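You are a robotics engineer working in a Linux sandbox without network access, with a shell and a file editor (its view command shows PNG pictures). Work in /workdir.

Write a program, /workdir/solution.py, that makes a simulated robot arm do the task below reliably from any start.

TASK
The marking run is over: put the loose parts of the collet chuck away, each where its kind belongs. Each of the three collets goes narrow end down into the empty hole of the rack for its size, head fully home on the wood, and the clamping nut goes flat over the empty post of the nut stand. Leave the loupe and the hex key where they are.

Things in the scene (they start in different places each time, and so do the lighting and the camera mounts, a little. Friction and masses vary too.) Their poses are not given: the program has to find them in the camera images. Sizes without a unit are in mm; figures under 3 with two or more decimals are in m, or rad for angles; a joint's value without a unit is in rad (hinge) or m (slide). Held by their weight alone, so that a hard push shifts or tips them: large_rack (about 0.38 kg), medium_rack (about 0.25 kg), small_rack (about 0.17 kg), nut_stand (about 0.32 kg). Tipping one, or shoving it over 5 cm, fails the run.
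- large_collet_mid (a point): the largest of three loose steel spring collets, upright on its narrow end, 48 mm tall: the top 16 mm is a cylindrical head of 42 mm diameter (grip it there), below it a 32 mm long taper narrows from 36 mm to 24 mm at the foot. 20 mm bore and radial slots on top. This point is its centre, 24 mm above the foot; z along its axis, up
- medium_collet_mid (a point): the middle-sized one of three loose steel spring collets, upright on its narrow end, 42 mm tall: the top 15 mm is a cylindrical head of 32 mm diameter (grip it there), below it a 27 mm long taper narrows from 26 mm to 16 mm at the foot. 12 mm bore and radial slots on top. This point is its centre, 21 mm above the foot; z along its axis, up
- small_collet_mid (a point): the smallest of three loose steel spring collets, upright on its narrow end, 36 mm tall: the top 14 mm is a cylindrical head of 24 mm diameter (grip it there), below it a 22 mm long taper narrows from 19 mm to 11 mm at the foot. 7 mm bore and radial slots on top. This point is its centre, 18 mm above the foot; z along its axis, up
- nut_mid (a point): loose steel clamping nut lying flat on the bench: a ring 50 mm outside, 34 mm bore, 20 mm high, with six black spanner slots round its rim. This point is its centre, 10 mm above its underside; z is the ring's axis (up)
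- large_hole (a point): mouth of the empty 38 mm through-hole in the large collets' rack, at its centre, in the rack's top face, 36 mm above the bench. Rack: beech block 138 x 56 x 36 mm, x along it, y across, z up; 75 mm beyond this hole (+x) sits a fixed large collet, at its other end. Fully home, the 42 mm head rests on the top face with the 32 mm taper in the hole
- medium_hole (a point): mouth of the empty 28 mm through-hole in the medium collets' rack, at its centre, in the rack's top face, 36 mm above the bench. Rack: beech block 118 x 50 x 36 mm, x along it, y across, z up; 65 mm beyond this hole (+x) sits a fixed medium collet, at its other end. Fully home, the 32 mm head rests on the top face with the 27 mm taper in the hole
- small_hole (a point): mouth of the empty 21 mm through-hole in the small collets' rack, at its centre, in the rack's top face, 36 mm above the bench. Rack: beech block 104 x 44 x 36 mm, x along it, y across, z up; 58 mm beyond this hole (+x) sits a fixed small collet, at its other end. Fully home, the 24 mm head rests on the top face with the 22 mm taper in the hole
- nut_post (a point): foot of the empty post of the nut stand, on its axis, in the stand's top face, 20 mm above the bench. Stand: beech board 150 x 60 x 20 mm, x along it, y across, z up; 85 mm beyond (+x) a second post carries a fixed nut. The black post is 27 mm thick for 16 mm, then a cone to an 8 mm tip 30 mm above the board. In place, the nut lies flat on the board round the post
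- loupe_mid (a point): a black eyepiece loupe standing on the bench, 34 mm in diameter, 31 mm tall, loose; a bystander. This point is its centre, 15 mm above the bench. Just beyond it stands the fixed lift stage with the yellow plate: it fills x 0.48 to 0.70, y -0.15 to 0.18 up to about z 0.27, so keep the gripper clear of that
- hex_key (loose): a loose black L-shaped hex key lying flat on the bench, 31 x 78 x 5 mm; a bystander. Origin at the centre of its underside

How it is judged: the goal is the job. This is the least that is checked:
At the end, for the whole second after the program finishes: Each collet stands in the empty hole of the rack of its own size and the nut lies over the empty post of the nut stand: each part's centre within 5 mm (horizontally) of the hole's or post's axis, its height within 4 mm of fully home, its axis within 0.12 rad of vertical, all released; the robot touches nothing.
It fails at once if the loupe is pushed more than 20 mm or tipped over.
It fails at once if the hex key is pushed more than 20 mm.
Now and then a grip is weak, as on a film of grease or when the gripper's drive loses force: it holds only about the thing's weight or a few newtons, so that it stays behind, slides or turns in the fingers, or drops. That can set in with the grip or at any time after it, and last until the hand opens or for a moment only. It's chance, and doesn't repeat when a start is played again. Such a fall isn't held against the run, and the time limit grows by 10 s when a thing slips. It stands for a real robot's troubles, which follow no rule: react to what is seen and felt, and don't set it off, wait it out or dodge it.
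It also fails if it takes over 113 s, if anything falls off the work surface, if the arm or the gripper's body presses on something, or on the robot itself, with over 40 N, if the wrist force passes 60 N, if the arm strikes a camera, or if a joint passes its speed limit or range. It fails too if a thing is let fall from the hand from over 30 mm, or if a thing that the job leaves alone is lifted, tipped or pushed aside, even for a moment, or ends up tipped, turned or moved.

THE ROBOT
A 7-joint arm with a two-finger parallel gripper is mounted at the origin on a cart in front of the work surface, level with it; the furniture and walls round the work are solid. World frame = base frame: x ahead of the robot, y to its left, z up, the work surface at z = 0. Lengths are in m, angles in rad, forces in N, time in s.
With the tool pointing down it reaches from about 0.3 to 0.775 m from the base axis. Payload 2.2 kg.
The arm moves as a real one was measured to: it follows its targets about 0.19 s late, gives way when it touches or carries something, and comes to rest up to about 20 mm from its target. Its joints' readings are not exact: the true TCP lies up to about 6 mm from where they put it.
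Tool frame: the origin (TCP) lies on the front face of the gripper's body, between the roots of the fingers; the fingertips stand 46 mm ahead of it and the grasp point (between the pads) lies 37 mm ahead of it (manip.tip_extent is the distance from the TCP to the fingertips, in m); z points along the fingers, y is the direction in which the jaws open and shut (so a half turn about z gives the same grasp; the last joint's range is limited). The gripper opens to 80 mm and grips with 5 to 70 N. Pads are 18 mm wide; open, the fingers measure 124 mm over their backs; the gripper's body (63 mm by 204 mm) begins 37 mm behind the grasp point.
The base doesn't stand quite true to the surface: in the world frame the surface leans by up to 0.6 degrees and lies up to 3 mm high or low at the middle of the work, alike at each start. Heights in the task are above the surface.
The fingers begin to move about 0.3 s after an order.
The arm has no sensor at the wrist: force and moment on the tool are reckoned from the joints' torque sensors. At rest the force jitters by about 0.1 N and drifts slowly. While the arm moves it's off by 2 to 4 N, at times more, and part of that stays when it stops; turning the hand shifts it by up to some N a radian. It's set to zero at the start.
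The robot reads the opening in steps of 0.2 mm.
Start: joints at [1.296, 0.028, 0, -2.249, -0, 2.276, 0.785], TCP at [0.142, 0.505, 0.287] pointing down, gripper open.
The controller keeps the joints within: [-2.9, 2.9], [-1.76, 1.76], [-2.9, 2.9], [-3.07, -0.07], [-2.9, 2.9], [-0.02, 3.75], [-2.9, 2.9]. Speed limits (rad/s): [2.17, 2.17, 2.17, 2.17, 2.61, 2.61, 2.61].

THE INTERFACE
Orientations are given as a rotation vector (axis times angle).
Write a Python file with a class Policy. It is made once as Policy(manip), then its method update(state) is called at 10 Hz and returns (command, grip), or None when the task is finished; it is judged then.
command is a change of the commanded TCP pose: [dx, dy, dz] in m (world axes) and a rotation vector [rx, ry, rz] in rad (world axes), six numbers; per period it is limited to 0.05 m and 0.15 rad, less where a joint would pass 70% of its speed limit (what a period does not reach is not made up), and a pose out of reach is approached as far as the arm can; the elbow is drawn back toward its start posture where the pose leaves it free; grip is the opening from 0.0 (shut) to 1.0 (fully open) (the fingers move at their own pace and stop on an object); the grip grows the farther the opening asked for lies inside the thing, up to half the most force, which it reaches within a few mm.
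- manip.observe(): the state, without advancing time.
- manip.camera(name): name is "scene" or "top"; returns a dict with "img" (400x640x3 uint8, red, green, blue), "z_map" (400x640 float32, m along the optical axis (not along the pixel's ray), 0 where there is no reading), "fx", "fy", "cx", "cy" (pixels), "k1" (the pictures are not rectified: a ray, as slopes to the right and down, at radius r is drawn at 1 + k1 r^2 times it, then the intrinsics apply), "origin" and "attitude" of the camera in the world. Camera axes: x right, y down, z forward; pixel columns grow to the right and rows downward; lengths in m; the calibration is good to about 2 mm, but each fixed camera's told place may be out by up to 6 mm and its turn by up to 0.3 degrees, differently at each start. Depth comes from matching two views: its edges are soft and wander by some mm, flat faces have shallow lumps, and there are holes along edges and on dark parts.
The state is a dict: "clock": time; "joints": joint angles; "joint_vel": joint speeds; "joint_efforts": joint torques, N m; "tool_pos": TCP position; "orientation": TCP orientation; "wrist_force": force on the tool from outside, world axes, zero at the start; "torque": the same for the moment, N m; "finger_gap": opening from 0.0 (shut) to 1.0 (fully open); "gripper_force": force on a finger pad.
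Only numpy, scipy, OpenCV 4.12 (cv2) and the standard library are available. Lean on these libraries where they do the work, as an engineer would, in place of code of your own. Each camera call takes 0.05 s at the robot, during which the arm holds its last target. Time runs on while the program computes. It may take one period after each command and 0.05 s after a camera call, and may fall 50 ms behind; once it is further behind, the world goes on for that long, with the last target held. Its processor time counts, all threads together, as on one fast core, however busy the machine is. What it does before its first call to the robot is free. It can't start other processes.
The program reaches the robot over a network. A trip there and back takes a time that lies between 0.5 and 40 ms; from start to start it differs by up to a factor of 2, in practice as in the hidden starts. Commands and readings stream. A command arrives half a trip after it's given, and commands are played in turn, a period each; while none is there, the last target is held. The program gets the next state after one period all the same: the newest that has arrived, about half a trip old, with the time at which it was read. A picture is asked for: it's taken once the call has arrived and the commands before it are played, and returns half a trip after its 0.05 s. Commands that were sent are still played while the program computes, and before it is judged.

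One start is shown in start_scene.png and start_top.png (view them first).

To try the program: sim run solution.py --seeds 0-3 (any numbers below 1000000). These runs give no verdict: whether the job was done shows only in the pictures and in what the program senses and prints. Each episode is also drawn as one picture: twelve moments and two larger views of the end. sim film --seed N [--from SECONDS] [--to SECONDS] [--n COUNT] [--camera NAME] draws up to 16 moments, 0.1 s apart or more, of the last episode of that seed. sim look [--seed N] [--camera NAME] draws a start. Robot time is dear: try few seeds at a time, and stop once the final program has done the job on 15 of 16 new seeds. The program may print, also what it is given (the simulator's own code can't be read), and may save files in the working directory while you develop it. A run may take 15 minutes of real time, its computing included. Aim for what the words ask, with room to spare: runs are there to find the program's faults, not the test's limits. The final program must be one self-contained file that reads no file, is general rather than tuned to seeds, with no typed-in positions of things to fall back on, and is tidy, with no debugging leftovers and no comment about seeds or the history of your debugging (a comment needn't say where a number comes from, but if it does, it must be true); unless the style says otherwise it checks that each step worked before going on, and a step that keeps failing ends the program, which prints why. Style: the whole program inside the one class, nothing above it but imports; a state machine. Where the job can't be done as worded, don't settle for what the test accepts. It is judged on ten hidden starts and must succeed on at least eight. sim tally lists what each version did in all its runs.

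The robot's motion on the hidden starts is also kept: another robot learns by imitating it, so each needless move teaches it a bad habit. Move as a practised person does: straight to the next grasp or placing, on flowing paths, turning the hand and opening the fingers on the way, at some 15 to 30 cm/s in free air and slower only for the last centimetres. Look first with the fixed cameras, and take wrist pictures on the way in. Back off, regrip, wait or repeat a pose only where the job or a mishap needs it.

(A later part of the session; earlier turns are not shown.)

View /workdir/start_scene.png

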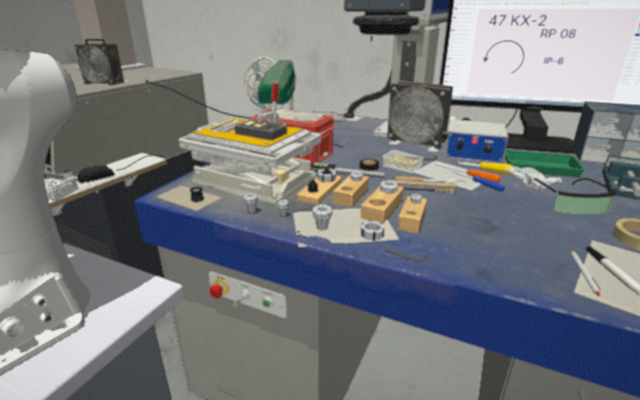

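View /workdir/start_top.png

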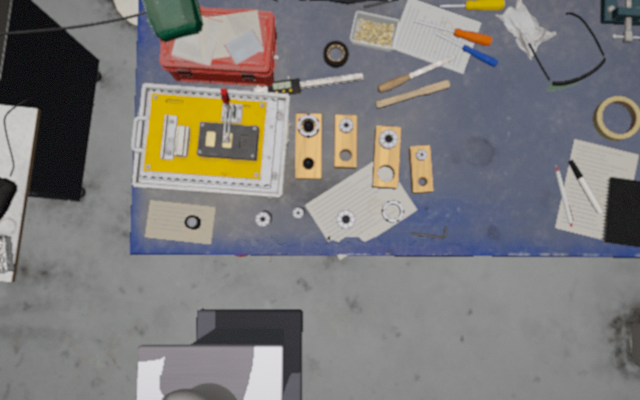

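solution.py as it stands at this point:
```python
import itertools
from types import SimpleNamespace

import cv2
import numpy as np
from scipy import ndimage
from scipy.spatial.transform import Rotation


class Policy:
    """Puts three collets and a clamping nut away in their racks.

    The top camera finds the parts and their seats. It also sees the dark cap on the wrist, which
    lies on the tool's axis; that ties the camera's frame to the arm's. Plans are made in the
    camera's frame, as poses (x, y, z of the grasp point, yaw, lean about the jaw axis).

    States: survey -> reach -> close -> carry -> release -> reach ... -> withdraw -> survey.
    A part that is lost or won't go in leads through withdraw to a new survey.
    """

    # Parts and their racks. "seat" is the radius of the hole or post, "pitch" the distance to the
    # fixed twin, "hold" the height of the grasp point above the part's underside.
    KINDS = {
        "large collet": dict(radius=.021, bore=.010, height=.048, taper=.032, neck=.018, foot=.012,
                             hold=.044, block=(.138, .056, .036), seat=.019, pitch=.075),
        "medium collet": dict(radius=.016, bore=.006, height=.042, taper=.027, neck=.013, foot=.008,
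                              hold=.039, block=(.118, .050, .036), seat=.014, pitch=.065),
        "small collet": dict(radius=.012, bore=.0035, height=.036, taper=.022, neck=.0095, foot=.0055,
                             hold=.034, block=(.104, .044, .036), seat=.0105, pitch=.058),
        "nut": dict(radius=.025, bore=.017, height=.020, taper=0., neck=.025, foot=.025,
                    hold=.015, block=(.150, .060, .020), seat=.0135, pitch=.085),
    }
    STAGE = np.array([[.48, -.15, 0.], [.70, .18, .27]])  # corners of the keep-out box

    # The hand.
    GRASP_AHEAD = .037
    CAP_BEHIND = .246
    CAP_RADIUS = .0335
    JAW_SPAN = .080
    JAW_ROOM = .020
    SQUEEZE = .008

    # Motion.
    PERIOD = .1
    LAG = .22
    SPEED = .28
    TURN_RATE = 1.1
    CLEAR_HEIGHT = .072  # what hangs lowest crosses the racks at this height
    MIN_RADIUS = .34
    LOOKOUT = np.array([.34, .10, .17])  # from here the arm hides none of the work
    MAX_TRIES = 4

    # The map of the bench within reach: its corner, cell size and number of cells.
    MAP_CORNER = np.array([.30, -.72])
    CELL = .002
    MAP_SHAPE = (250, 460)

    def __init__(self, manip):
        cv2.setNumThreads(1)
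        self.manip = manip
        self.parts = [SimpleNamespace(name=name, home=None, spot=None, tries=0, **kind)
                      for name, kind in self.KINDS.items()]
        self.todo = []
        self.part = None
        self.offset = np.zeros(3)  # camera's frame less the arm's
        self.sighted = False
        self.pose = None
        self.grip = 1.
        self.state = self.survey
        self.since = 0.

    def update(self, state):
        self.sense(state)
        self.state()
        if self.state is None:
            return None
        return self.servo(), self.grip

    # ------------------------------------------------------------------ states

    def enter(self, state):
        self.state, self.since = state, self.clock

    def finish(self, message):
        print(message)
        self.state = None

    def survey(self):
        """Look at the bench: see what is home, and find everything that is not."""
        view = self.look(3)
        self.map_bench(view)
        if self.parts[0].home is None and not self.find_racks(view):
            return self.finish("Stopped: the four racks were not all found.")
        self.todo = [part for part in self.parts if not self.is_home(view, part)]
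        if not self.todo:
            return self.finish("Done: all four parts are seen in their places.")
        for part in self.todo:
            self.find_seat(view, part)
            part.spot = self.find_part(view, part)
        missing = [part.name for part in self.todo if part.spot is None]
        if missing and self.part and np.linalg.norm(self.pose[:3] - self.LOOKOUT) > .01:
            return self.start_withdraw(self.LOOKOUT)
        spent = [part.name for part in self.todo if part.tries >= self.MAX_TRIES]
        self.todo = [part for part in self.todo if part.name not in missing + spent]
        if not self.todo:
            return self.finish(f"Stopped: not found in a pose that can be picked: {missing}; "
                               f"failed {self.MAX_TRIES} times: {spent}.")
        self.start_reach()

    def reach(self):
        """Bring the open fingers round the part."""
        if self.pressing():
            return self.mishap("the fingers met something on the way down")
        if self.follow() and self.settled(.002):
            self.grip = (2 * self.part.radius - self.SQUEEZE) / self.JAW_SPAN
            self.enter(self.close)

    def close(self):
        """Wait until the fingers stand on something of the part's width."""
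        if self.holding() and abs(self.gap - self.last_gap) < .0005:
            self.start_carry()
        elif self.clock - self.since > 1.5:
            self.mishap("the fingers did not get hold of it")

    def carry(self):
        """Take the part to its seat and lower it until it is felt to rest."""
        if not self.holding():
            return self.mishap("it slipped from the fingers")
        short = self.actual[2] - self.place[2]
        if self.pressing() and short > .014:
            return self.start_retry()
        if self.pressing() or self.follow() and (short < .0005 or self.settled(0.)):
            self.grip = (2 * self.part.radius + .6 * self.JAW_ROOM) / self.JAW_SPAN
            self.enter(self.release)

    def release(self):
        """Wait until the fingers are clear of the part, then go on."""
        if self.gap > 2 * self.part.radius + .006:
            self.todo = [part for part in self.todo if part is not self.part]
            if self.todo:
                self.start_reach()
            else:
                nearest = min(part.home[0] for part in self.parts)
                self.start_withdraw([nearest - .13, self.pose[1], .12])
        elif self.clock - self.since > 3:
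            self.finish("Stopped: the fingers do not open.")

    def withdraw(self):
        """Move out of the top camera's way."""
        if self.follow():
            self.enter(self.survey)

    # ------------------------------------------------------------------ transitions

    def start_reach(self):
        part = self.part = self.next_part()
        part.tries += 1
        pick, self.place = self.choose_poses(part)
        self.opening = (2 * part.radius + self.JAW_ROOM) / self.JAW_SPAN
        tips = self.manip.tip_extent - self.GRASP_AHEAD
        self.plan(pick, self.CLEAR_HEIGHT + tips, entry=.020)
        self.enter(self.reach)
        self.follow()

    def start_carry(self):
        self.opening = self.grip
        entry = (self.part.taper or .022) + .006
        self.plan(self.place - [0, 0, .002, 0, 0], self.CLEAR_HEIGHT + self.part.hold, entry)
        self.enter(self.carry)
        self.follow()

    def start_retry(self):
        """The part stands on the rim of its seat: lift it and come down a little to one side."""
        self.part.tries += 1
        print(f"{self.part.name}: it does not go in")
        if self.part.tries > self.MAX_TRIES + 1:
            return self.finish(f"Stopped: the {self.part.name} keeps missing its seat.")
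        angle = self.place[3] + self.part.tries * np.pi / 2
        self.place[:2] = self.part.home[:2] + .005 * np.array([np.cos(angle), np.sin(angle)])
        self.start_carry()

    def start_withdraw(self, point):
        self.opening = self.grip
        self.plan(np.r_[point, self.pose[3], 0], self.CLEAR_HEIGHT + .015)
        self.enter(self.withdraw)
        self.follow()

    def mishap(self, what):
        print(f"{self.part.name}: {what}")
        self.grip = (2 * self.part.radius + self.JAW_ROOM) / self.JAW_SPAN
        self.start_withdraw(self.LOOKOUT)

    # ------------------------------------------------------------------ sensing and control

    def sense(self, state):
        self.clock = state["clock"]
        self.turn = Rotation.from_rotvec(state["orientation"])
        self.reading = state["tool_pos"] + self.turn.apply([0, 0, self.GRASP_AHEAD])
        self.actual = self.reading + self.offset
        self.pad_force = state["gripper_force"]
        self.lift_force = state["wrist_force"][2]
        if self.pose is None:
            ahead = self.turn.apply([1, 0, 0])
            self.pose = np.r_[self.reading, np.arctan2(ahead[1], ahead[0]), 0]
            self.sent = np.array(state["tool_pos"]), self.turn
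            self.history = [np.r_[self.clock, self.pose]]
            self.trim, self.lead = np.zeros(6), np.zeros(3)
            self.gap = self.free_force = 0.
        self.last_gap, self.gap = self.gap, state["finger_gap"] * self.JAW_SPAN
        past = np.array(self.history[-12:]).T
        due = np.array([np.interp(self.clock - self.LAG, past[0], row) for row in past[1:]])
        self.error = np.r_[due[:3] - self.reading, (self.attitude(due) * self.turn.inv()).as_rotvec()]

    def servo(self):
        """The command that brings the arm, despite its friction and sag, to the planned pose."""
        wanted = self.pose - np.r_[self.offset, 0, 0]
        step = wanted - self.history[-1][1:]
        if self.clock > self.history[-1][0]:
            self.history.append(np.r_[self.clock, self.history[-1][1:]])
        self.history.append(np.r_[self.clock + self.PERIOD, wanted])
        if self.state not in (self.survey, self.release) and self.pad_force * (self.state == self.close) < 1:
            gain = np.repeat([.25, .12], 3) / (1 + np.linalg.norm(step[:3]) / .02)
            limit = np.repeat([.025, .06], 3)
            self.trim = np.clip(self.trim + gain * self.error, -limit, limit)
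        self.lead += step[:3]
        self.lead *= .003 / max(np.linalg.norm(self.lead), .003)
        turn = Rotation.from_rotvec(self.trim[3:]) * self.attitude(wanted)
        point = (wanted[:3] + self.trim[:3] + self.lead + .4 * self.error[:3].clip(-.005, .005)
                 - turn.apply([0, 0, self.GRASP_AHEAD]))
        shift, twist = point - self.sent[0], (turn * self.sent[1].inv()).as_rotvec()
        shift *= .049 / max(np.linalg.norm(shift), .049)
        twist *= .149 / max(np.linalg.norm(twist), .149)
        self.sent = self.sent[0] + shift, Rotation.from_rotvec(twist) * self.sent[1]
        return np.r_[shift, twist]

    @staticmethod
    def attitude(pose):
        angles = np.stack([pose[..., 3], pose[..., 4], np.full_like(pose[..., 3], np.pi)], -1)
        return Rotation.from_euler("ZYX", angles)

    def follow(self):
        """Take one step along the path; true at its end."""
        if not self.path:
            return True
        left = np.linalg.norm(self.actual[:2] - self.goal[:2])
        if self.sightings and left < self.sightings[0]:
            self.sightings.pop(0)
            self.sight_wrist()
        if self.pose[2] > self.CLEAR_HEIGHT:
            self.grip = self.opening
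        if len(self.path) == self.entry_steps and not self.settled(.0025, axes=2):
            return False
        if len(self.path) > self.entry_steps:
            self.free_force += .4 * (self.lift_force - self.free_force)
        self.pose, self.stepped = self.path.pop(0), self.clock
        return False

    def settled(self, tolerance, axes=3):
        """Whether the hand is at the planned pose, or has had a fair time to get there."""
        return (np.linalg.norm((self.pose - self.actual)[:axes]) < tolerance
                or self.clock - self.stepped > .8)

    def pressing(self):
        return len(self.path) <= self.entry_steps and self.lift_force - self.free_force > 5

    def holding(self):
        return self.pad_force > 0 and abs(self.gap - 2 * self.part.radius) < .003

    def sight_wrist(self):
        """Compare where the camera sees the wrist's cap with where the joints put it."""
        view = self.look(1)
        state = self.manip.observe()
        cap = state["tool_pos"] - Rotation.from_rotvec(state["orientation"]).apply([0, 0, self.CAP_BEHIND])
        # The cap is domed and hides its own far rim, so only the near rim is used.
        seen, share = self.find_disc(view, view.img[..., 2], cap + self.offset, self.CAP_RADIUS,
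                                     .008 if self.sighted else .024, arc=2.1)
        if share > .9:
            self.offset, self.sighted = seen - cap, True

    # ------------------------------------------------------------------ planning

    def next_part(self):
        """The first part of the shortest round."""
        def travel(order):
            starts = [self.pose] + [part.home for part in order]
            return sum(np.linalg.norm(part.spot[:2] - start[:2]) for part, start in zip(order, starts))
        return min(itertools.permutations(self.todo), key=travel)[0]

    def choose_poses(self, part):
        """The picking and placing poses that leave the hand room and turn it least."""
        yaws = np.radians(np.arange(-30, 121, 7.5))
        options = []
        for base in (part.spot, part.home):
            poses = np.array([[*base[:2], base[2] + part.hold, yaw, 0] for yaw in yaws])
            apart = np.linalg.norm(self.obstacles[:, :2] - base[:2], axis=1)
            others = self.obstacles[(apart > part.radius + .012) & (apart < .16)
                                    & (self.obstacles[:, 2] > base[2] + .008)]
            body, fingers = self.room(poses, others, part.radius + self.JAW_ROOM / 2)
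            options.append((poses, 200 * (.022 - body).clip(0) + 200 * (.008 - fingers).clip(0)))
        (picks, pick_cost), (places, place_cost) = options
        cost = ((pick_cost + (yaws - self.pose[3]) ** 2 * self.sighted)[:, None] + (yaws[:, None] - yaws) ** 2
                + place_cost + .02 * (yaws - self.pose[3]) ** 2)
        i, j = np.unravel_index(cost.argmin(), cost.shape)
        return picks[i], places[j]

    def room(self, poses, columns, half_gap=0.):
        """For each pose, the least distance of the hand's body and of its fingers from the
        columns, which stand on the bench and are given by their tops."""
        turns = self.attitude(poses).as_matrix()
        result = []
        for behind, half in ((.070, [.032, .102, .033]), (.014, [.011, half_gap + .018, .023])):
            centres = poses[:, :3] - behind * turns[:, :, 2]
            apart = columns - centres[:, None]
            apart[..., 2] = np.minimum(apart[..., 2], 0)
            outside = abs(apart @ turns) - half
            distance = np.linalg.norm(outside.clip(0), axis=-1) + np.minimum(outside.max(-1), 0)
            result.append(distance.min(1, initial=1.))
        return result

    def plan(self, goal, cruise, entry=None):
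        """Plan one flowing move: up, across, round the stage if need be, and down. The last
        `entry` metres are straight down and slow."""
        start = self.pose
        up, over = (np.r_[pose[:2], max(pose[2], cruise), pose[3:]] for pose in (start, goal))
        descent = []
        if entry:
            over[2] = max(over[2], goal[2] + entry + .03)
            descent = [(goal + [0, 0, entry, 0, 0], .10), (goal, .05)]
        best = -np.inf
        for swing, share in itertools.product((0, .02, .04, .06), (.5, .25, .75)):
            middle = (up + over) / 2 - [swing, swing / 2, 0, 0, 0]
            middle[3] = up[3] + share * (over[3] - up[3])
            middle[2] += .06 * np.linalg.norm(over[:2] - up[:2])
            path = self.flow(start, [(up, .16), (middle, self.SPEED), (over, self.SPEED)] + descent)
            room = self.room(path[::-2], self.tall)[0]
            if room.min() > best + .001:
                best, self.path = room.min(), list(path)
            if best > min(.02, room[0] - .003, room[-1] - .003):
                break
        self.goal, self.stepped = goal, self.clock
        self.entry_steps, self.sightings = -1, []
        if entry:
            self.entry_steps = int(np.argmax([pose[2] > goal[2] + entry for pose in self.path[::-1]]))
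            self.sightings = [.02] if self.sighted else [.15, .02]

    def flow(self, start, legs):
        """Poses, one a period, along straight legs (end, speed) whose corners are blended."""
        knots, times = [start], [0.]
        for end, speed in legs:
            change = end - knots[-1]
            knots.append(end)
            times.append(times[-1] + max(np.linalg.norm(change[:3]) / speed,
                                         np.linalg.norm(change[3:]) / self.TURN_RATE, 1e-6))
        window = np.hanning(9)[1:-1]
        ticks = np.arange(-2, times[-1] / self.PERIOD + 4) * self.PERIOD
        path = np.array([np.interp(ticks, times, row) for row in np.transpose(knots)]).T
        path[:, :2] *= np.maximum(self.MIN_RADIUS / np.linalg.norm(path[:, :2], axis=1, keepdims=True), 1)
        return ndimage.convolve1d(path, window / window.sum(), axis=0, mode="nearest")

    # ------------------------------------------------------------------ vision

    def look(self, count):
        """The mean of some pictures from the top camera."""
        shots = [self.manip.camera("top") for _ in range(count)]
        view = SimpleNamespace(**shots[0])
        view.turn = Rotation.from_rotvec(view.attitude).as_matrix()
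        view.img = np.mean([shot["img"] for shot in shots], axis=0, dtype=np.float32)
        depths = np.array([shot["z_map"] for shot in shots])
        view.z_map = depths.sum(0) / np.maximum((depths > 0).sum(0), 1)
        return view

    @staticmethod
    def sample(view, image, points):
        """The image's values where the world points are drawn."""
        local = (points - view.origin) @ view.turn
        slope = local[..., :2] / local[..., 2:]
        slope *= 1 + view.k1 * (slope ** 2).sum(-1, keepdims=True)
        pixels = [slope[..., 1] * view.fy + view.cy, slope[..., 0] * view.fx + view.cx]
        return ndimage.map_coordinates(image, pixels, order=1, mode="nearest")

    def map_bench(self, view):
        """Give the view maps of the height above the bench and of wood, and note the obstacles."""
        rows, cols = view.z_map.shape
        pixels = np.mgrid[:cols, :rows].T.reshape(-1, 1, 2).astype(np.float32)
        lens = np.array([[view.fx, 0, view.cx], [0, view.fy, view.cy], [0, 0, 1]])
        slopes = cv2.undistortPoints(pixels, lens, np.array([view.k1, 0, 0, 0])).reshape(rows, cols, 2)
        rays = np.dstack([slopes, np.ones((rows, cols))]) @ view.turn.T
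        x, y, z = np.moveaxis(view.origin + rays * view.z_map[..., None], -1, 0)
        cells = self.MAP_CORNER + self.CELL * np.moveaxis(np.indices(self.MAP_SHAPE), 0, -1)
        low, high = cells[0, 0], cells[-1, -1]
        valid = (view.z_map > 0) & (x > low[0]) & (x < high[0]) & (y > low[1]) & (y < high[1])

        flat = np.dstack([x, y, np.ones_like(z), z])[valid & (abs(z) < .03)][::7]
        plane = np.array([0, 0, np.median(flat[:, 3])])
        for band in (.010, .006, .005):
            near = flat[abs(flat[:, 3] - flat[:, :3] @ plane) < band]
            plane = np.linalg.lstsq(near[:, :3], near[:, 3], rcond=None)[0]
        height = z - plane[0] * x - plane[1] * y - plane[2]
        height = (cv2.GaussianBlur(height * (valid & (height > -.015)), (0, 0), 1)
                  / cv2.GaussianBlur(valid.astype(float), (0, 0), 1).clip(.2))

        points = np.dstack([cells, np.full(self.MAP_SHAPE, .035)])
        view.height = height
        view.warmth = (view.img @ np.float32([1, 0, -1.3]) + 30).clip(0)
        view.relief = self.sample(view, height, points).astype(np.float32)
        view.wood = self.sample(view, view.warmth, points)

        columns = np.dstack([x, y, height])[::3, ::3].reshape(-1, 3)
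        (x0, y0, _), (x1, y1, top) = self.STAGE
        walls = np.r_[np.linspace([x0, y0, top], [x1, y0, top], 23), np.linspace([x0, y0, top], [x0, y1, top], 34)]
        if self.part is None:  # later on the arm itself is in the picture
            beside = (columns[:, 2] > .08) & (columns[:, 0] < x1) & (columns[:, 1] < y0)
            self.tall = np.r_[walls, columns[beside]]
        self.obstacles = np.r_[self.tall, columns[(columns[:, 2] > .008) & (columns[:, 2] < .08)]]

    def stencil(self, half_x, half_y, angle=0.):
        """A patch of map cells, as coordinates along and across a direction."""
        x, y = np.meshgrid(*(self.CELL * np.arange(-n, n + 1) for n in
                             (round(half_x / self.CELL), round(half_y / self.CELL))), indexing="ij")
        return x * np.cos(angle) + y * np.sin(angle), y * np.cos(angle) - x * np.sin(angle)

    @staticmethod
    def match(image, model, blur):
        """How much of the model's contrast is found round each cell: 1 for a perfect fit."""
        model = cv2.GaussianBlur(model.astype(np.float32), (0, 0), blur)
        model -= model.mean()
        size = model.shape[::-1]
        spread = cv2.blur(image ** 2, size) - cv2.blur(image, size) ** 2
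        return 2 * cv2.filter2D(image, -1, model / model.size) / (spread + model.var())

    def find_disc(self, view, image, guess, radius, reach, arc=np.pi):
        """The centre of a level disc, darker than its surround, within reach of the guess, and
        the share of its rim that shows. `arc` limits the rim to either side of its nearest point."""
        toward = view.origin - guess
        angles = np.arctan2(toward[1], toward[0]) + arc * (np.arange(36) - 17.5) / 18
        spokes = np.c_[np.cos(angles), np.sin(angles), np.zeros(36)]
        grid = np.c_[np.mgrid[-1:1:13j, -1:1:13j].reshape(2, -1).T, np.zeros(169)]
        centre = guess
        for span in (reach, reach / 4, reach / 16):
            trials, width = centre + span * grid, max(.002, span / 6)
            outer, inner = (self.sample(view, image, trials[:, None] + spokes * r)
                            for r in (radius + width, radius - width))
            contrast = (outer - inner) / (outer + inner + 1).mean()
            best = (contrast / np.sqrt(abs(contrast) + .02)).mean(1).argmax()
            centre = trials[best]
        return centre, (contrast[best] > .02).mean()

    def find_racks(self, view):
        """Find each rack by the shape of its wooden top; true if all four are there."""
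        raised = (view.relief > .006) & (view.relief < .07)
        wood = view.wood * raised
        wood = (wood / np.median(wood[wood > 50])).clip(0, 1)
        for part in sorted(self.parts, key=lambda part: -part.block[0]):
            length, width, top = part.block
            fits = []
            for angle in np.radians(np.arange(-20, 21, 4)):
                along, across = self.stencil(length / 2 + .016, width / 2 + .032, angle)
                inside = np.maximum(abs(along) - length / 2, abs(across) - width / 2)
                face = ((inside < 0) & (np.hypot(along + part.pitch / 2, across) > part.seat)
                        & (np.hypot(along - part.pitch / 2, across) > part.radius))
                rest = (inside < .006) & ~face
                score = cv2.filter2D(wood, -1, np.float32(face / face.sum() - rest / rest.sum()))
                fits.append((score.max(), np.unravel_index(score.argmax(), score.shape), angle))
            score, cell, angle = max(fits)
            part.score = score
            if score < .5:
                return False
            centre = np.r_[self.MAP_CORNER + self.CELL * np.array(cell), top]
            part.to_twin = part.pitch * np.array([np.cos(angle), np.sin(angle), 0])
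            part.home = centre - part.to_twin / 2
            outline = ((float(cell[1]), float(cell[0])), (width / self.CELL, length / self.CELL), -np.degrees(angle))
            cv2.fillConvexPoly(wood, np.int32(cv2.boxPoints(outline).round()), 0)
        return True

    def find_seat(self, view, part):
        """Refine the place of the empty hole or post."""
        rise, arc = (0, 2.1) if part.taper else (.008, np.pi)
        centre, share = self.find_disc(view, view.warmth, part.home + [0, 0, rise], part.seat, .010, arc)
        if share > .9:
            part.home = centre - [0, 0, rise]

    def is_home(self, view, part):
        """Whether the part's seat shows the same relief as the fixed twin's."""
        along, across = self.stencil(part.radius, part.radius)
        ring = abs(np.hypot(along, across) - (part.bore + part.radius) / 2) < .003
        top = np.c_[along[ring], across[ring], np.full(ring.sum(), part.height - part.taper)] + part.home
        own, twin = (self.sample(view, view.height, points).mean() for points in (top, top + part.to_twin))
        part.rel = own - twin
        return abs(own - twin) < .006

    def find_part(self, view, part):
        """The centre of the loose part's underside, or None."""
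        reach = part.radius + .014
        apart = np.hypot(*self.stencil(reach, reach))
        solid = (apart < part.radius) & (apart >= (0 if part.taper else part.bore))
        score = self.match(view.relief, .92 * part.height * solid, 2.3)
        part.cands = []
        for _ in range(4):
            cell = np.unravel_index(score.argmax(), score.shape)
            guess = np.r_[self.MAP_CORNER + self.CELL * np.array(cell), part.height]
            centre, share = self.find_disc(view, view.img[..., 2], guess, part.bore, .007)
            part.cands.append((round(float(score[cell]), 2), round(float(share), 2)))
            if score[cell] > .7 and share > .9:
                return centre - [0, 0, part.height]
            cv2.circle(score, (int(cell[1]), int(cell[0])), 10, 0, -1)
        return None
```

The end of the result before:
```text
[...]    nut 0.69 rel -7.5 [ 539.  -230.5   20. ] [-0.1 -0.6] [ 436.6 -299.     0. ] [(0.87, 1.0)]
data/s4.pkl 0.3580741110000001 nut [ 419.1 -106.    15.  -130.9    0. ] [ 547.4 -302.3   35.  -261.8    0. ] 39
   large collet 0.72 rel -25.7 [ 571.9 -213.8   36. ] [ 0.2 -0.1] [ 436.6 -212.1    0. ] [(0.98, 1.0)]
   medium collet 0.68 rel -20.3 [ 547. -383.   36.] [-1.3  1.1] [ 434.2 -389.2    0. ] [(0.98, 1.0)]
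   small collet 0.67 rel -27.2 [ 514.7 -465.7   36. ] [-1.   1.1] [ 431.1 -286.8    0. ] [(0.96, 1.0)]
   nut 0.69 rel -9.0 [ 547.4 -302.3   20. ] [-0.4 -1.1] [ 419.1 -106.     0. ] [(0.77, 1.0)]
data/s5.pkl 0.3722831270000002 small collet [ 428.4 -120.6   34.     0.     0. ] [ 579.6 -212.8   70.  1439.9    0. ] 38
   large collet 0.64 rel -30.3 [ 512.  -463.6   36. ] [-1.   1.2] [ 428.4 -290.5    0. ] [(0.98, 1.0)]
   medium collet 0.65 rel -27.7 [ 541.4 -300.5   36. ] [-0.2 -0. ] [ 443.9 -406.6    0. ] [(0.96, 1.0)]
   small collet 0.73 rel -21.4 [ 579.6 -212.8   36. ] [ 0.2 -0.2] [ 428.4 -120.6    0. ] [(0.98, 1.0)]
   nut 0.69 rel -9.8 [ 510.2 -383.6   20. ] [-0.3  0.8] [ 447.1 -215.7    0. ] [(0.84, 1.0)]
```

```bash
cd /workdir; python3 - <<'E'
s=open('solution.py').read()
s=s.replace('''        part.rel = own - twin
        return abs(own - twin) < .006''','''        part.rel = own - twin
        return abs(own - twin) < .008 and (self.sample(view, view.warmth, top) > 50).mean() < .1''')
s=s.replace("Whether the part's seat shows the same relief as the fixed twin's.","Whether steel covers the part's seat, as high as on the fixed twin's.")
open('solution.py','w').write(s)
E
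cat > devtail.py <<'E'

import pickle
Base=Policy
class Rec:
    def __init__(s,m): s.m=m;s.tip_extent=m.tip_extent;s.pics=[]
    def camera(s,n):
        c=s.m.camera(n);s.pics.append(c);return c
    def observe(s): return s.m.observe()
class Policy(Base):
    def __init__(s,m):
        np.set_printoptions(precision=1,suppress=True,linewidth=200)
        super().__init__(Rec(m));s.log=[];s.ev=[]
    def update(s,st):
        old=s.state
        try: r=super().update(st)
        except Exception:
            s.dump();raise
        s.log.append(dict(st=st,state=old.__name__,pose=s.pose.copy(),actual=s.actual.copy(),err=s.error.copy(),trim=s.trim.copy(),grip=s.grip,goal=getattr(s,'goal',s.pose).copy(),ff=s.free_force,left=len(getattr(s,'path',[])),part=s.part and s.part.name,off=s.offset.copy()))
        if s.state!=old and old.__name__ in('reach','carry'):
            print('%.1f'%s.clock,old.__name__,s.part.name[:5],'err',(s.actual-s.log[-2]['goal'][:3])*1e3,'rot',s.error[3:]*1e3,'yaw',np.degrees(s.pose[3:]),'gap %.1f pad %.1f fz %.1f'%(s.gap*1e3,s.pad_force,s.lift_force-s.free_force),'off',s.offset*1e3)
        if r is None: s.dump()
        return r
    def is_home(s,v,p):
        r=super().is_home(v,p)
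        tw=s.find_disc(v,v.img[...,2],p.home+p.to_twin+[0,0,p.height-p.taper],p.bore,.007)[0]
        if not hasattr(p,'tw'):p.tw=tw
        if r: print('  seen',p.name[:5],(s.find_disc(v,v.img[...,2],p.home+[0,0,p.height-p.taper],p.bore,.007)[0]-p.home)[:2]*1e3,'twin moved',(tw-p.tw)[:2]*1e3)
        return r
    def dump(s):
        f='data/r_%d.pkl'%int(s.manip.pics[0]['origin'][0]*1e6);print(f)
        pickle.dump(dict(log=s.log,top=s.manip.pics,st=s.log[0]['st'] if s.log else None),open(f,'wb'))
E
cat solution.py devtail.py > dev.py; sim run dev.py --seeds 0-1
```

```text
seed 0: stopped at 3.83 s: the program stopped with an error, or used up its computing time (3.83 s, 0.32 s of it while the program computed)
  peaks (forces smoothed over 0.04 s; joint_speed as a share of its limit): {'wrist_N': 1.56, 'joint_speed': 0.41}
  printed:
    Traceback (most recent call last):
      File "/workdir/dev.py", line 521, in update
        try: r=super().update(st)
               ~~~~~~~~~~~~~~^^^^
      File "/workdir/dev.py", line 74, in update
        self.state()
        ~~~~~~~~~~^^
      File "/workdir/dev.py", line 114, in reach
        if self.follow() and self.settled(.002):
           ~~~~~~~~~~~^^
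      File "/workdir/dev.py", line 251, in follow
        if len(self.path) == self.entry_steps and not self.settled(.0025, axes=2):
                                                      ~~~~~~~~~~~~^^^^^^^^^^^^^^^
      File "/workdir/dev.py", line 260, in settled
        return (np.linalg.norm((self.pose - self.actual)[:axes]) < tolerance
                                ~~~~~~~~~~^~~~~~~~~~~~~
    ValueError: operands could not be broadcast together with shapes (5,) (3,) 
    data/r_359761.pkl
seed 1: stopped at 3.85 s: the program stopped with an error, or used up its computing time (3.85 s, 0.33 s of it while the program computed)
  peaks (forces smoothed over 0.04 s; joint_speed as a share of its limit): {'wrist_N': 1.58, 'joint_speed': 0.52}
  printed:
    Traceback (most recent call last):
      File "/workdir/dev.py", line 521, in update
        try: r=super().update(st)
               ~~~~~~~~~~~~~~^^^^
      File "/workdir/dev.py", line 74, in update
        self.state()
        ~~~~~~~~~~^^
      File "/workdir/dev.py", line 114, in reach
        if self.follow() and self.settled(.002):
           ~~~~~~~~~~~^^
      File "/workdir/dev.py", line 251, in follow
        if len(self.path) == self.entry_steps and not self.settled(.0025, axes=2):
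                                                      ~~~~~~~~~~~~^^^^^^^^^^^^^^^
      File "/workdir/dev.py", line 260, in settled
        return (np.linalg.norm((self.pose - self.actual)[:axes]) < tolerance
                                ~~~~~~~~~~^~~~~~~~~~~~~
    ValueError: operands could not be broadcast together with shapes (5,) (3,) 
    data/r_359508.pkl
seed 0 drawn, picture: /workdir/pics/film_10_0.png
seed 1 drawn, picture: /workdir/pics/film_10_1.png
2 run
```

```bash
cd /workdir; sed -i 's/(self.pose - self.actual)\[:axes\]/self.pose[:axes] - self.actual[:axes]/' solution.py; cat solution.py devtail.py > dev.py; sim run dev.py --seeds 0
cat > tr.py <<'E'
import pickle,sys,numpy as np
np.set_printoptions(precision=1,suppress=True,linewidth=200,formatter={'float':'{:6.1f}'.format})
d=pickle.load(open(sys.argv[1],'rb'));a,b=map(float,sys.argv[2:4]);k=int(sys.argv[4]) if len(sys.argv)>4 else 1
for l in d['log'][::k]:
    s=l['st']
    if a<=s['clock']<=b: print('%5.2f %s %2d'%(s['clock'],l['state'][:4],l['left']),(l['actual']-l['goal'][:3])*1e3,'e',l['err'][:3]*1e3,'t',l['trim'][:3]*1e3,'F',s['wrist_force'],'%.1f %.1f'%(s['finger_gap']*80,s['gripper_force']))
E
python3 tr.py data/r_359761.pkl 2.5 15
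```

```text
seed 0: ran (37.19 s, 0.47 s of it while the program computed)
  peaks (forces smoothed over 0.04 s; joint_speed as a share of its limit): {'wrist_N': 12.51, 'joint_speed': 0.52}
  printed:
    4.9 reach mediu err [-1.1 -0.7  1.3] rot [-3.8  1.8 -3.4] yaw [0. 0.] gap 51.9 pad 0.0 fz 0.2 off [-1.4  5.2  0. ]
    9.4 carry mediu err [-1.4  0.4 -3. ] rot [ -4.6 -15.3  -2.6] yaw [82.5  0. ] gap 31.1 pad 35.0 fz 0.3 off [-1.3  0.6  0. ]
    12.4 reach large err [-0.9  0.4 -1.6] rot [ 5.3 -0.2 -3.2] yaw [82.5  0. ] gap 61.9 pad 0.0 fz 0.1 off [ 7.5 -0.8  0. ]
    16.0 carry large err [-0.8 -0.  -0.6] rot [-13.9 -12.4  -2.6] yaw [82.5  0. ] gap 41.0 pad 35.0 fz -0.1 off [-1.  -0.3  0. ]
    nut: the fingers met something on the way down
    18.4 reach nut err [-6.1  0.9 16.8] rot [22.7  5.7  0.7] yaw [60.  0.] gap 70.1 pad 3.0 fz 4.4 off [ 7.3 -2.3  0. ]
      seen large [-0.7  0.7] twin moved [0.6 0.2]
      seen mediu [-0.4 -0.1] twin moved [ 0.1 -0.2]
    24.2 reach nut err [-0.2 -1.1 -0.3] rot [  4.  -10.3   5.2] yaw [45.  0.] gap 70.1 pad 0.0 fz 0.4 off [-0.3  2.3  0. ]
    27.8 carry nut err [-3.3  2.7  1.2] rot [ -8.4 -21.9  -4.7] yaw [45.  0.] gap 49.7 pad 35.0 fz -0.3 off [-0.7  1.9  0. ]
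    31.0 reach small err [ 0.3  0.7 -1. ] rot [-0.5  4.1  1.6] yaw [45.  0.] gap 44.0 pad 0.0 fz 0.2 off [ 6.7 -2.7  0. ]
    small collet: the fingers did not get hold of it
      seen large [-0.7  0.7] twin moved [0.6 0.2]
      seen mediu [-0.5 -0.1] twin moved [ 0.1 -0.2]
      seen nut [ 3.5 -0.8] twin moved [-0.  0.]
    Stopped: not found in a pose that can be picked: ['small collet']; failed 4 times: [].
    data/r_359761.pkl
seed 0 drawn, picture: /workdir/pics/film_11_0.png
1 run
 2.52 reac 18 [-117.9  244.7  151.4] e [   3.1    1.7   -5.1] t [  -4.4   -2.5    2.4] F [   2.7   -1.2    0.1] 51.9 0.0
 2.62 reac 17 [-108.3  221.6  143.8] e [   4.6    0.8   -6.8] t [  -3.9   -2.4    1.7] F [   2.8   -0.7    0.1] 51.9 0.0
 2.72 reac 16 [ -98.5  198.8  134.8] e [   6.0   -0.3   -7.1] t [  -3.3   -2.5    0.9] F [   2.5   -0.6   -0.5] 51.9 0.0
 2.82 reac 15 [ -89.7  175.5  123.9] e [   8.3   -0.9   -5.5] t [  -2.4   -2.5    0.4] F [   2.6   -1.7    0.4] 51.9 0.0
 2.92 reac 14 [ -80.0  151.7  113.5] e [   9.7   -1.0   -4.5] t [  -1.4   -2.7   -0.1] F [   3.0   -1.1   -0.4] 51.9 0.0
 3.02 reac 13 [ -69.1  128.5  104.0] e [  10.0   -1.7   -4.4] t [  -0.6   -2.8   -0.5] F [   2.8   -2.3   -0.9] 51.9 0.0
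 3.20 reac 12 [ -49.7   98.9   88.0] e [   9.3   -4.0   -5.6] t [   0.5   -3.3   -1.1] F [   3.3   -4.5   -0.5] 51.9 0.0
 3.30 reac 11 [ -41.3   82.5   81.0] e [  13.0  -18.6   -8.0] t [   2.1   -5.6   -2.1] F [   2.2   -1.0   -1.0] 51.9 0.0
 3.40 reac 10 [ -31.5   61.3   74.7] e [   7.7  -10.3   -5.1] t [   3.2   -7.1   -2.9] F [   2.0   -1.9    0.2] 51.9 0.0
 3.50 reac  9 [ -21.2   36.1   67.7] e [   5.0   -1.4   -5.6] t [   4.1   -7.3   -3.8] F [   2.9   -2.7    0.2] 51.9 0.0
 3.60 reac  8 [ -12.1   14.3   58.8] e [   3.6    4.0   -6.2] t [   4.7   -6.7   -4.8] F [   3.1   -5.0   -0.5] 51.9 0.0
 3.78 reac  8 [  -2.3  -12.3   37.5] e [   1.3    8.4   -2.3] t [   5.0   -4.6   -5.4] F [   3.7   -5.1   -0.0] 51.9 0.0
 3.88 reac  8 [  -0.6  -12.5   27.6] e [   0.5   10.5   -1.0] t [   5.1   -1.9   -5.6] F [   3.8   -6.0    0.2] 51.9 0.0
 3.98 reac  8 [   0.1   -6.2   19.7] e [  -0.2    6.3    3.9] t [   5.1   -0.4   -4.7] F [   3.2   -4.1   -0.1] 51.9 0.0
 4.08 reac  7 [   0.5   -0.1   15.4] e [  -0.5    0.2    8.2] t [   5.0   -0.3   -3.1] F [   3.3   -3.7   -0.7] 51.9 0.0
 4.18 reac  6 [   1.3    3.3   14.4] e [  -1.3   -3.3    9.2] t [   4.7   -1.0   -1.3] F [   3.6   -3.9   -0.6] 51.9 0.0
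 4.28 reac  5 [   1.7    4.1   13.9] e [  -1.7   -4.1    9.7] t [   4.4   -1.8    0.6] F [   4.0   -4.2   -0.5] 51.9 0.0
 4.38 reac  4 [   1.8    3.2   13.1] e [  -1.8   -3.1    5.0] t [   4.0   -2.5    1.7] F [   3.2   -4.2   -1.0] 51.9 0.0
 4.48 reac  3 [   1.4    0.9   11.7] e [  -1.4   -0.9    0.4] t [   3.7   -2.7    1.8] F [   3.7   -3.5    0.2] 51.9 0.0
 4.58 reac  2 [   0.5   -1.2    9.6] e [  -0.5    1.2   -2.3] t [   3.5   -2.4    1.3] F [   3.8   -3.9    0.3] 51.9 0.0
 4.68 reac  1 [  -0.1   -2.0    7.2] e [   0.1    2.0   -3.3] t [   3.6   -1.9    0.4] F [   3.0   -4.1    0.5] 51.9 0.0
 4.78 reac  0 [  -0.6   -1.7    4.2] e [   0.6    1.7   -2.6] t [   3.7   -1.5   -0.2] F [   3.2   -4.4    0.1] 51.9 0.0
 4.88 reac  0 [  -1.1   -0.7    1.3] e [   1.1    0.7   -0.8] t [   4.0   -1.3   -0.4] F [   3.3   -4.4   -0.1] 51.9 0.0
 4.98 clos  0 [  -1.3    0.3   -0.9] e [   1.3   -0.3    1.0] t [   4.3   -1.4   -0.2] F [   3.1   -4.4   -0.6] 51.9 0.0
 5.08 clos  0 [  -1.3    0.9   -2.0] e [   1.3   -0.9    2.0] t [   4.6   -1.6    0.3] F [   3.2   -4.5   -0.0] 51.9 0.0
 5.18 clos  0 [  -0.8    0.8   -2.1] e [   0.8   -0.8    2.1] t [   4.9   -1.8    0.9] F [   2.6   -4.7    0.1] 51.9 0.0
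 5.28 clos  0 [  -0.1    0.1   -2.0] e [   0.1   -0.1    2.0] t [   4.9   -1.9    1.3] F [   2.8   -4.6   -0.1] 48.6 0.0
 5.38 clos  0 [   0.5   -0.7   -1.8] e [  -0.5    0.7    1.8] t [   4.7   -1.7    1.8] F [   3.0   -2.7    1.0] 39.6 0.9
 5.48 clos  0 [   0.9   -1.0   -1.8] e [  -0.9    1.0    1.8] t [   4.7   -1.7    1.8] F [   2.4   -3.7    0.9] 31.1 35.0
 5.58 clos 33 [-144.1  110.3  -35.8] e [  -1.3    1.1    1.8] t [   4.4   -1.4    2.2] F [   2.1   -4.0    2.6] 31.1 35.0
 5.68 carr 32 [-143.7  110.2  -35.9] e [  -1.7    1.2    1.9] t [   4.1   -1.2    2.7] F [   1.9   -4.2    3.4] 31.1 35.0
 5.78 carr 31 [-143.5  110.2  -35.9] e [  -1.8    1.3    1.9] t [   3.7   -0.9    3.0] F [   2.2   -4.2    2.0] 31.1 35.0
 5.88 carr 30 [-143.4  110.1  -35.8] e [  -1.9    1.4    2.2] t [   3.4   -0.7    3.4] F [   3.0   -4.2   -1.6] 31.1 35.0
 5.98 carr 29 [-142.7  109.8  -34.8] e [  -2.6    1.6    3.5] t [   3.0   -0.4    3.9] F [   2.6   -4.1   -2.3] 31.1 35.0
 6.08 carr 28 [-139.8  110.0  -30.5] e [  -5.6    1.4    4.5] t [   2.2   -0.2    4.6] F [   2.8   -3.3   -4.0] 31.1 35.0
 6.18 carr 27 [-136.6  110.9  -22.6] e [  -8.7    0.6    5.7] t [   0.9   -0.1    5.4] F [   3.9   -3.8   -3.4] 31.1 35.0
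 6.28 carr 26 [-134.7  110.7  -10.6] e [ -10.6    0.6    6.3] t [  -0.8   -0.0    6.4] F [   3.6   -3.5   -3.7] 31.1 35.0
 6.38 carr 25 [-134.0  109.2    4.4] e [ -11.1    1.0    5.3] t [  -2.6    0.1    7.2] F [   3.9   -3.9   -2.1] 31.1 35.0
 6.48 carr 24 [-134.2  106.4   20.0] e [ -10.5    0.7    2.7] t [  -4.2    0.2    7.6] F [   3.5   -3.4   -1.5] 31.1 35.0
 6.58 carr 23 [-135.1  101.3   33.7] e [  -8.8   -0.2   -0.6] t [  -5.5    0.2    7.6] F [   3.5   -1.9   -1.7] 31.1 35.0
 6.68 carr 22 [-137.0   92.6   43.6] e [  -5.5   -0.4   -3.0] t [  -6.3    0.1    7.1] F [   3.8   -1.6   -1.8] 31.1 35.0
 6.78 carr 21 [-140.5   81.0   49.1] e [  -0.3   -0.2   -3.3] t [  -6.3    0.1    6.6] F [   2.4   -2.3   -1.1] 31.1 35.0
 6.88 carr 20 [-143.9   67.7   51.5] e [   5.0    0.5   -1.7] t [  -5.6    0.2    6.3] F [   3.9   -1.1   -1.5] 31.1 35.0
 6.98 carr 19 [-145.2   54.5   54.6] e [   8.7    0.9   -1.2] t [  -4.4    0.3    6.2] F [   1.5   -1.2   -2.8] 31.1 35.0
 7.08 carr 18 [-142.0   43.2   59.7] e [   9.8    0.3   -3.3] t [  -3.1    0.4    5.7] F [   1.4   -1.0   -2.0] 31.1 35.0
 7.18 carr 17 [-133.2   34.4   65.4] e [   8.9   -1.0   -6.4] t [  -2.0    0.2    4.9] F [   1.3   -0.6   -1.8] 31.1 35.0
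 7.28 carr 16 [-119.7   28.1   69.5] e [   7.7   -2.7   -8.8] t [  -1.0   -0.1    3.8] F [   0.9   -1.2   -1.2] 31.1 35.0
 7.38 carr 15 [-102.6   23.9   71.2] e [   7.0   -4.4   -9.6] t [  -0.1   -0.7    2.6] F [   0.8   -0.9   -1.3] 31.1 35.0
 7.48 carr 14 [ -83.0   20.7   70.8] e [   6.4   -5.7   -8.7] t [   0.8   -1.5    1.4] F [   0.5    0.0   -1.1] 31.1 35.0
 7.58 carr 13 [ -62.5   17.3   68.8] e [   5.7   -6.3   -6.6] t [   1.7   -2.5    0.4] F [   0.4    0.4   -1.9] 31.1 35.0
 7.68 carr 12 [ -42.8   13.3   65.7] e [   4.8   -6.0   -3.9] t [   2.5   -3.5   -0.3] F [  -0.7    0.6   -1.0] 31.1 35.0
 7.78 carr 11 [ -25.8    9.0   60.9] e [   3.6   -4.7   -1.2] t [   3.2   -4.3   -0.5] F [  -0.4    1.6   -1.4] 31.1 35.0
 7.88 carr 10 [ -12.8    5.0   54.0] e [   2.2   -2.9    1.6] t [   3.5   -4.8   -0.3] F [  -1.0    0.5   -0.2] 31.1 35.0
 8.07 carr 10 [  -1.2   -4.9   36.9] e [   0.3    0.5    5.7] t [   3.6   -4.7    1.2] F [  -0.1    1.2   -1.4] 31.1 35.0
 8.18 carr 10 [  -0.1   -5.4   30.7] e [   0.0    4.1    4.4] t [   3.6   -3.7    2.3] F [  -0.9   -0.1   -0.8] 31.1 35.0
 8.28 carr 10 [  -0.1   -2.9   27.1] e [   0.1    2.9    6.0] t [   3.6   -3.0    3.8] F [  -1.6   -0.3   -0.7] 31.1 35.0
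 8.38 carr  9 [   0.9   -0.2   26.8] e [  -0.9    0.2    6.3] t [   3.5   -2.9    5.0] F [  -1.6   -1.0   -0.8] 31.1 35.0
 8.47 carr  8 [   1.8    1.6   26.9] e [  -1.8   -1.6    6.2] t [   3.1   -3.2    6.2] F [  -1.5   -0.6   -0.8] 31.1 35.0
 8.57 carr  7 [   2.1    2.2   26.9] e [  -2.1   -2.2    6.1] t [   2.7   -3.7    7.4] F [  -1.6   -0.3   -1.0] 31.1 35.0
 8.68 carr  6 [   1.9    1.8   26.7] e [  -1.9   -1.8    1.2] t [   2.3   -4.0    7.6] F [  -1.5   -0.2   -0.7] 31.1 35.0
 8.78 carr  5 [   1.0    0.9   25.4] e [  -1.0   -0.9   -3.2] t [   2.1   -4.2    7.0] F [  -0.5    0.3   -0.7] 31.1 35.0
 8.88 carr  4 [  -0.3    0.0   22.3] e [   0.3   -0.0   -5.3] t [   2.2   -4.2    5.8] F [  -1.0    0.9   -0.5] 31.1 35.0
 8.97 carr  3 [  -1.1   -0.8   17.3] e [   1.1    0.8   -5.2] t [   2.4   -4.1    4.7] F [  -1.1   -0.7    0.0] 31.1 35.0
 9.07 carr  2 [  -1.5   -1.0   10.9] e [   1.5    1.0   -3.2] t [   2.8   -3.8    3.9] F [  -2.0   -0.7   -0.5] 31.1 35.0
 9.18 carr  1 [  -1.7   -0.7    4.4] e [   1.7    0.7   -0.3] t [   3.2   -3.6    3.8] F [  -1.2    0.6   -0.2] 31.1 35.0
 9.28 carr  0 [  -1.7   -0.1   -0.5] e [   1.7    0.1    2.3] t [   3.6   -3.6    4.4] F [  -1.6    0.5    0.5] 31.1 35.0
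 9.38 carr  0 [  -1.4    0.4   -3.0] e [   1.4   -0.4    3.6] t [   3.6   -3.6    4.4] F [  -0.6    0.7   -0.6] 31.1 35.0
 9.47 rele  0 [  -0.8    0.5   -3.1] e [   0.8   -0.5    3.2] t [   3.6   -3.6    4.4] F [  -0.7    0.1   -0.6] 31.1 35.0
 9.57 rele  0 [  -0.4    0.5   -3.0] e [   0.4   -0.5    3.0] t [   3.6   -3.6    4.4] F [  -1.2    0.1   -1.0] 31.1 35.0
 9.68 rele  0 [  -0.3    0.4   -2.9] e [   0.3   -0.4    2.9] t [   3.6   -3.6    4.4] F [  -1.4   -0.3   -0.9] 31.1 35.0
 9.78 rele  0 [  -0.2    0.2   -2.8] e [   0.2   -0.2    2.8] t [   3.6   -3.6    4.4] F [  -1.4   -0.4    0.1] 34.4 0.0
 9.88 rele 18 [ 120.6   65.6   26.5] e [  -0.2    0.1    2.5] t [   3.6   -3.6    5.0] F [  -1.2   -0.1    0.3] 42.1 0.0
 9.97 reac 17 [ 120.8   65.4   26.6] e [  -0.3    0.2    2.4] t [   3.5   -3.6    5.5] F [  -1.4   -0.5    0.6] 43.8 0.0
10.07 reac 16 [ 120.8   65.3   26.6] e [  -0.4    0.3    2.4] t [   3.4   -3.5    5.9] F [  -1.6   -0.3    0.6] 44.0 0.0
10.18 reac 15 [ 120.7   64.6   26.7] e [  -0.6    0.8    2.6] t [   3.3   -3.4    6.3] F [  -0.6    0.1    0.1] 44.0 0.0
10.28 reac 14 [ 120.2   62.1   27.9] e [  -2.1    2.3    2.7] t [   3.1   -3.1    6.7] F [  -0.4   -0.2   -0.7] 47.3 0.0
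10.38 reac 13 [ 117.9   57.3   31.0] e [  -5.4    4.0    2.6] t [   2.5   -2.6    7.0] F [  -0.0    1.4   -0.4] 56.4 0.0
10.47 reac 12 [ 109.9   50.5   35.3] e [  -8.2    5.0    2.8] t [   1.5   -2.1    7.3] F [   1.0    2.3   -1.1] 61.4 0.0
10.57 reac 11 [  95.6   40.8   40.1] e [ -10.4    5.6    2.9] t [   0.2   -1.4    7.6] F [   0.4    1.1   -0.2] 61.9 0.0
10.68 reac 10 [  75.5   29.0   44.3] e [ -10.9    6.2    2.6] t [  -1.3   -0.5    8.0] F [  -0.0    0.8   -0.4] 61.9 0.0
10.78 reac  9 [  52.7   16.7   46.8] e [  -9.5    6.9    1.6] t [  -2.9    0.6    8.3] F [  -1.0    0.7    0.5] 61.9 0.0
10.88 reac  8 [  30.9    6.4   46.6] e [  -6.1    7.1    0.2] t [  -4.0    1.9    8.3] F [  -1.7    0.6    0.0] 61.9 0.0
10.97 reac  8 [  13.5    0.5   43.2] e [  -1.9    5.8   -0.9] t [  -4.3    2.9    8.1] F [  -0.6   -0.3   -0.2] 61.9 0.0
11.16 reac  8 [   5.3   -0.5   32.2] e [   4.8   -0.2   -2.9] t [  -3.1    2.9    7.4] F [  -2.1    0.0   -1.3] 61.9 0.0
11.26 reac  7 [   1.7    1.7   28.9] e [   2.0   -2.0   -2.4] t [  -2.8    2.5    7.0] F [  -1.7   -0.7   -0.3] 61.9 0.0
11.36 reac  6 [  -1.1    3.3   26.3] e [   1.5   -3.1    0.2] t [  -2.5    1.9    7.0] F [  -2.2    0.5   -1.0] 61.9 0.0
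11.46 reac  5 [  -1.8    3.7   25.6] e [   2.3   -3.5    0.9] t [  -2.0    1.2    7.2] F [  -1.0    0.1   -0.3] 61.9 0.0
11.56 reac  4 [  -1.9    3.6   24.3] e [   2.0   -3.6   -3.7] t [  -1.6    0.4    6.4] F [  -1.4    0.6    0.3] 61.9 0.0
11.66 reac  3 [  -2.1    3.4   21.0] e [   2.1   -3.4   -6.8] t [  -1.1   -0.3    4.9] F [  -1.3    0.6    0.8] 61.9 0.0
11.76 reac  2 [  -2.9    3.3   16.1] e [   2.9   -3.3   -7.0] t [  -0.5   -1.1    3.3] F [  -1.1   -0.0    1.0] 61.9 0.0
11.86 reac  1 [  -3.9    3.0   10.4] e [   3.9   -3.0   -5.3] t [   0.5   -1.8    2.0] F [  -0.1    0.5    0.2] 61.9 0.2
11.96 reac  0 [  -4.6    2.9    5.3] e [   4.6   -2.9   -2.9] t [   1.6   -2.5    1.3] F [   0.6    0.7    0.1] 61.9 0.2
12.06 reac  0 [  -4.6    2.7    1.4] e [   4.6   -2.7   -0.6] t [   2.8   -3.2    1.1] F [  -0.7    0.4   -0.5] 61.9 0.0
12.16 reac  0 [  -4.1    2.2   -1.1] e [   4.1   -2.2    1.3] t [   3.8   -3.8    1.4] F [  -1.0    0.7   -0.0] 61.9 0.0
12.26 reac  0 [  -2.6    1.4   -2.0] e [   2.6   -1.4    2.0] t [   4.4   -4.1    1.9] F [  -1.8    1.1   -0.3] 61.9 0.0
12.36 reac  0 [  -0.9    0.4   -1.6] e [   0.9   -0.4    1.6] t [   4.7   -4.2    2.3] F [  -2.2    1.4    0.0] 61.9 0.0
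12.46 clos  0 [   0.5   -0.3   -0.8] e [  -0.5    0.3    0.8] t [   4.6   -4.2    2.5] F [  -2.2    1.2   -0.7] 61.9 0.0
12.56 clos  0 [   1.2   -0.7   -0.3] e [  -1.2    0.7    0.3] t [   4.3   -4.0    2.6] F [  -1.5    1.2   -0.5] 61.9 0.0
12.66 clos  0 [   1.2   -0.7   -0.3] e [  -1.2    0.7    0.3] t [   4.0   -3.8    2.7] F [  -1.2    1.4   -0.4] 61.9 0.0
12.76 clos  0 [   1.2   -0.8   -0.3] e [  -1.2    0.8    0.3] t [   3.7   -3.6    2.7] F [  -1.3    1.4   -0.3] 58.6 0.0
12.86 clos  0 [   1.2   -0.8   -0.3] e [  -1.2    0.8    0.3] t [   3.4   -3.4    2.8] F [  -1.2    1.4   -0.6] 49.5 0.0
12.96 clos  0 [   1.3   -0.8   -0.3] e [  -1.3    0.8    0.3] t [   3.4   -3.4    2.8] F [  -1.4    1.1    0.4] 41.0 35.0
13.06 clos 25 [-115.5    6.5  -34.3] e [  -1.2    0.8    0.3] t [   3.1   -3.2    2.9] F [  -1.2    1.1    0.7] 41.0 35.0
13.16 carr 24 [-115.5    6.4  -34.3] e [  -1.2    0.8    0.3] t [   2.8   -3.0    2.9] F [  -1.3    1.2    1.2] 41.0 35.0
13.26 carr 23 [-115.5    6.4  -34.3] e [  -1.2    0.8    0.3] t [   2.6   -2.9    3.0] F [  -1.3    1.2    1.4] 41.0 35.0
13.36 carr 22 [-115.5    6.4  -34.3] e [  -1.2    0.8    0.7] t [   2.4   -2.7    3.1] F [  -1.7    1.3    1.1] 41.0 35.0
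13.46 carr 21 [-115.4    6.4  -34.1] e [  -1.3    0.9    2.7] t [   2.2   -2.6    3.5] F [  -1.6    1.1   -2.7] 41.0 35.0
13.56 carr 20 [-114.8    6.0  -32.1] e [  -2.0    1.2    6.1] t [   1.9   -2.4    4.4] F [  -1.5    0.9   -3.5] 41.0 35.0
13.66 carr 19 [-113.8    5.6  -25.8] e [  -2.9    1.7    9.0] t [   1.5   -2.2    5.6] F [  -1.4   -0.3   -4.6] 41.0 35.0
13.76 carr 18 [-112.2    5.1  -14.1] e [  -4.1    2.1    9.9] t [   0.9   -1.9    6.9] F [  -0.8    0.6   -4.9] 41.0 35.0
13.86 carr 17 [-109.5    4.7    2.1] e [  -4.7    2.3    8.2] t [   0.4   -1.6    7.9] F [  -2.0    0.8   -2.5] 41.0 35.0
13.96 carr 16 [-104.0    4.5   20.2] e [  -4.1    2.2    4.6] t [  -0.1   -1.4    8.4] F [  -3.8    1.0   -2.4] 41.0 35.0
14.06 carr 15 [ -94.4    4.1   37.3] e [  -1.7    1.8    0.3] t [  -0.3   -1.2    8.5] F [  -3.3    1.5   -2.7] 41.0 35.0
14.16 carr 14 [ -80.2    3.6   51.7] e [   2.2    1.3   -3.6] t [  -0.0   -1.0    8.0] F [  -2.5    0.1   -2.6] 41.0 35.0
14.26 carr 13 [ -62.6    4.0   64.0] e [   6.6   -0.5   -8.2] t [   1.1   -1.1    6.6] F [  -3.0    0.8   -1.8] 41.0 35.0
14.36 carr 12 [ -43.0    5.0   71.1] e [   8.6   -2.9  -11.5] t [   2.6   -1.6    4.6] F [  -1.9    0.6   -1.1] 41.0 35.0
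14.46 carr 11 [ -24.8    5.7   70.5] e [   7.4   -4.6  -11.1] t [   3.9   -2.4    2.6] F [  -1.5   -0.1   -1.2] 41.0 35.0
14.56 carr 11 [ -11.2    5.2   62.5] e [   4.6   -4.8   -7.2] t [   4.7   -3.3    1.3] F [  -1.9    0.1   -1.5] 41.0 35.0
14.74 carr 11 [ -10.4    3.1   38.8] e [   1.6   -2.6    3.8] t [   5.1   -3.9    2.2] F [  -1.2    0.0   -2.4] 41.0 35.0
14.84 carr 11 [  -7.7    1.5   30.7] e [   4.6   -1.4    9.1] t [   6.3   -4.3    4.5] F [  -2.5    0.7   -2.5] 41.0 35.0
14.94 carr 10 [  -1.7   -1.1   29.5] e [   1.7    1.1   10.3] t [   6.6   -4.1    6.4] F [  -1.3    0.5   -3.2] 41.0 35.0
```

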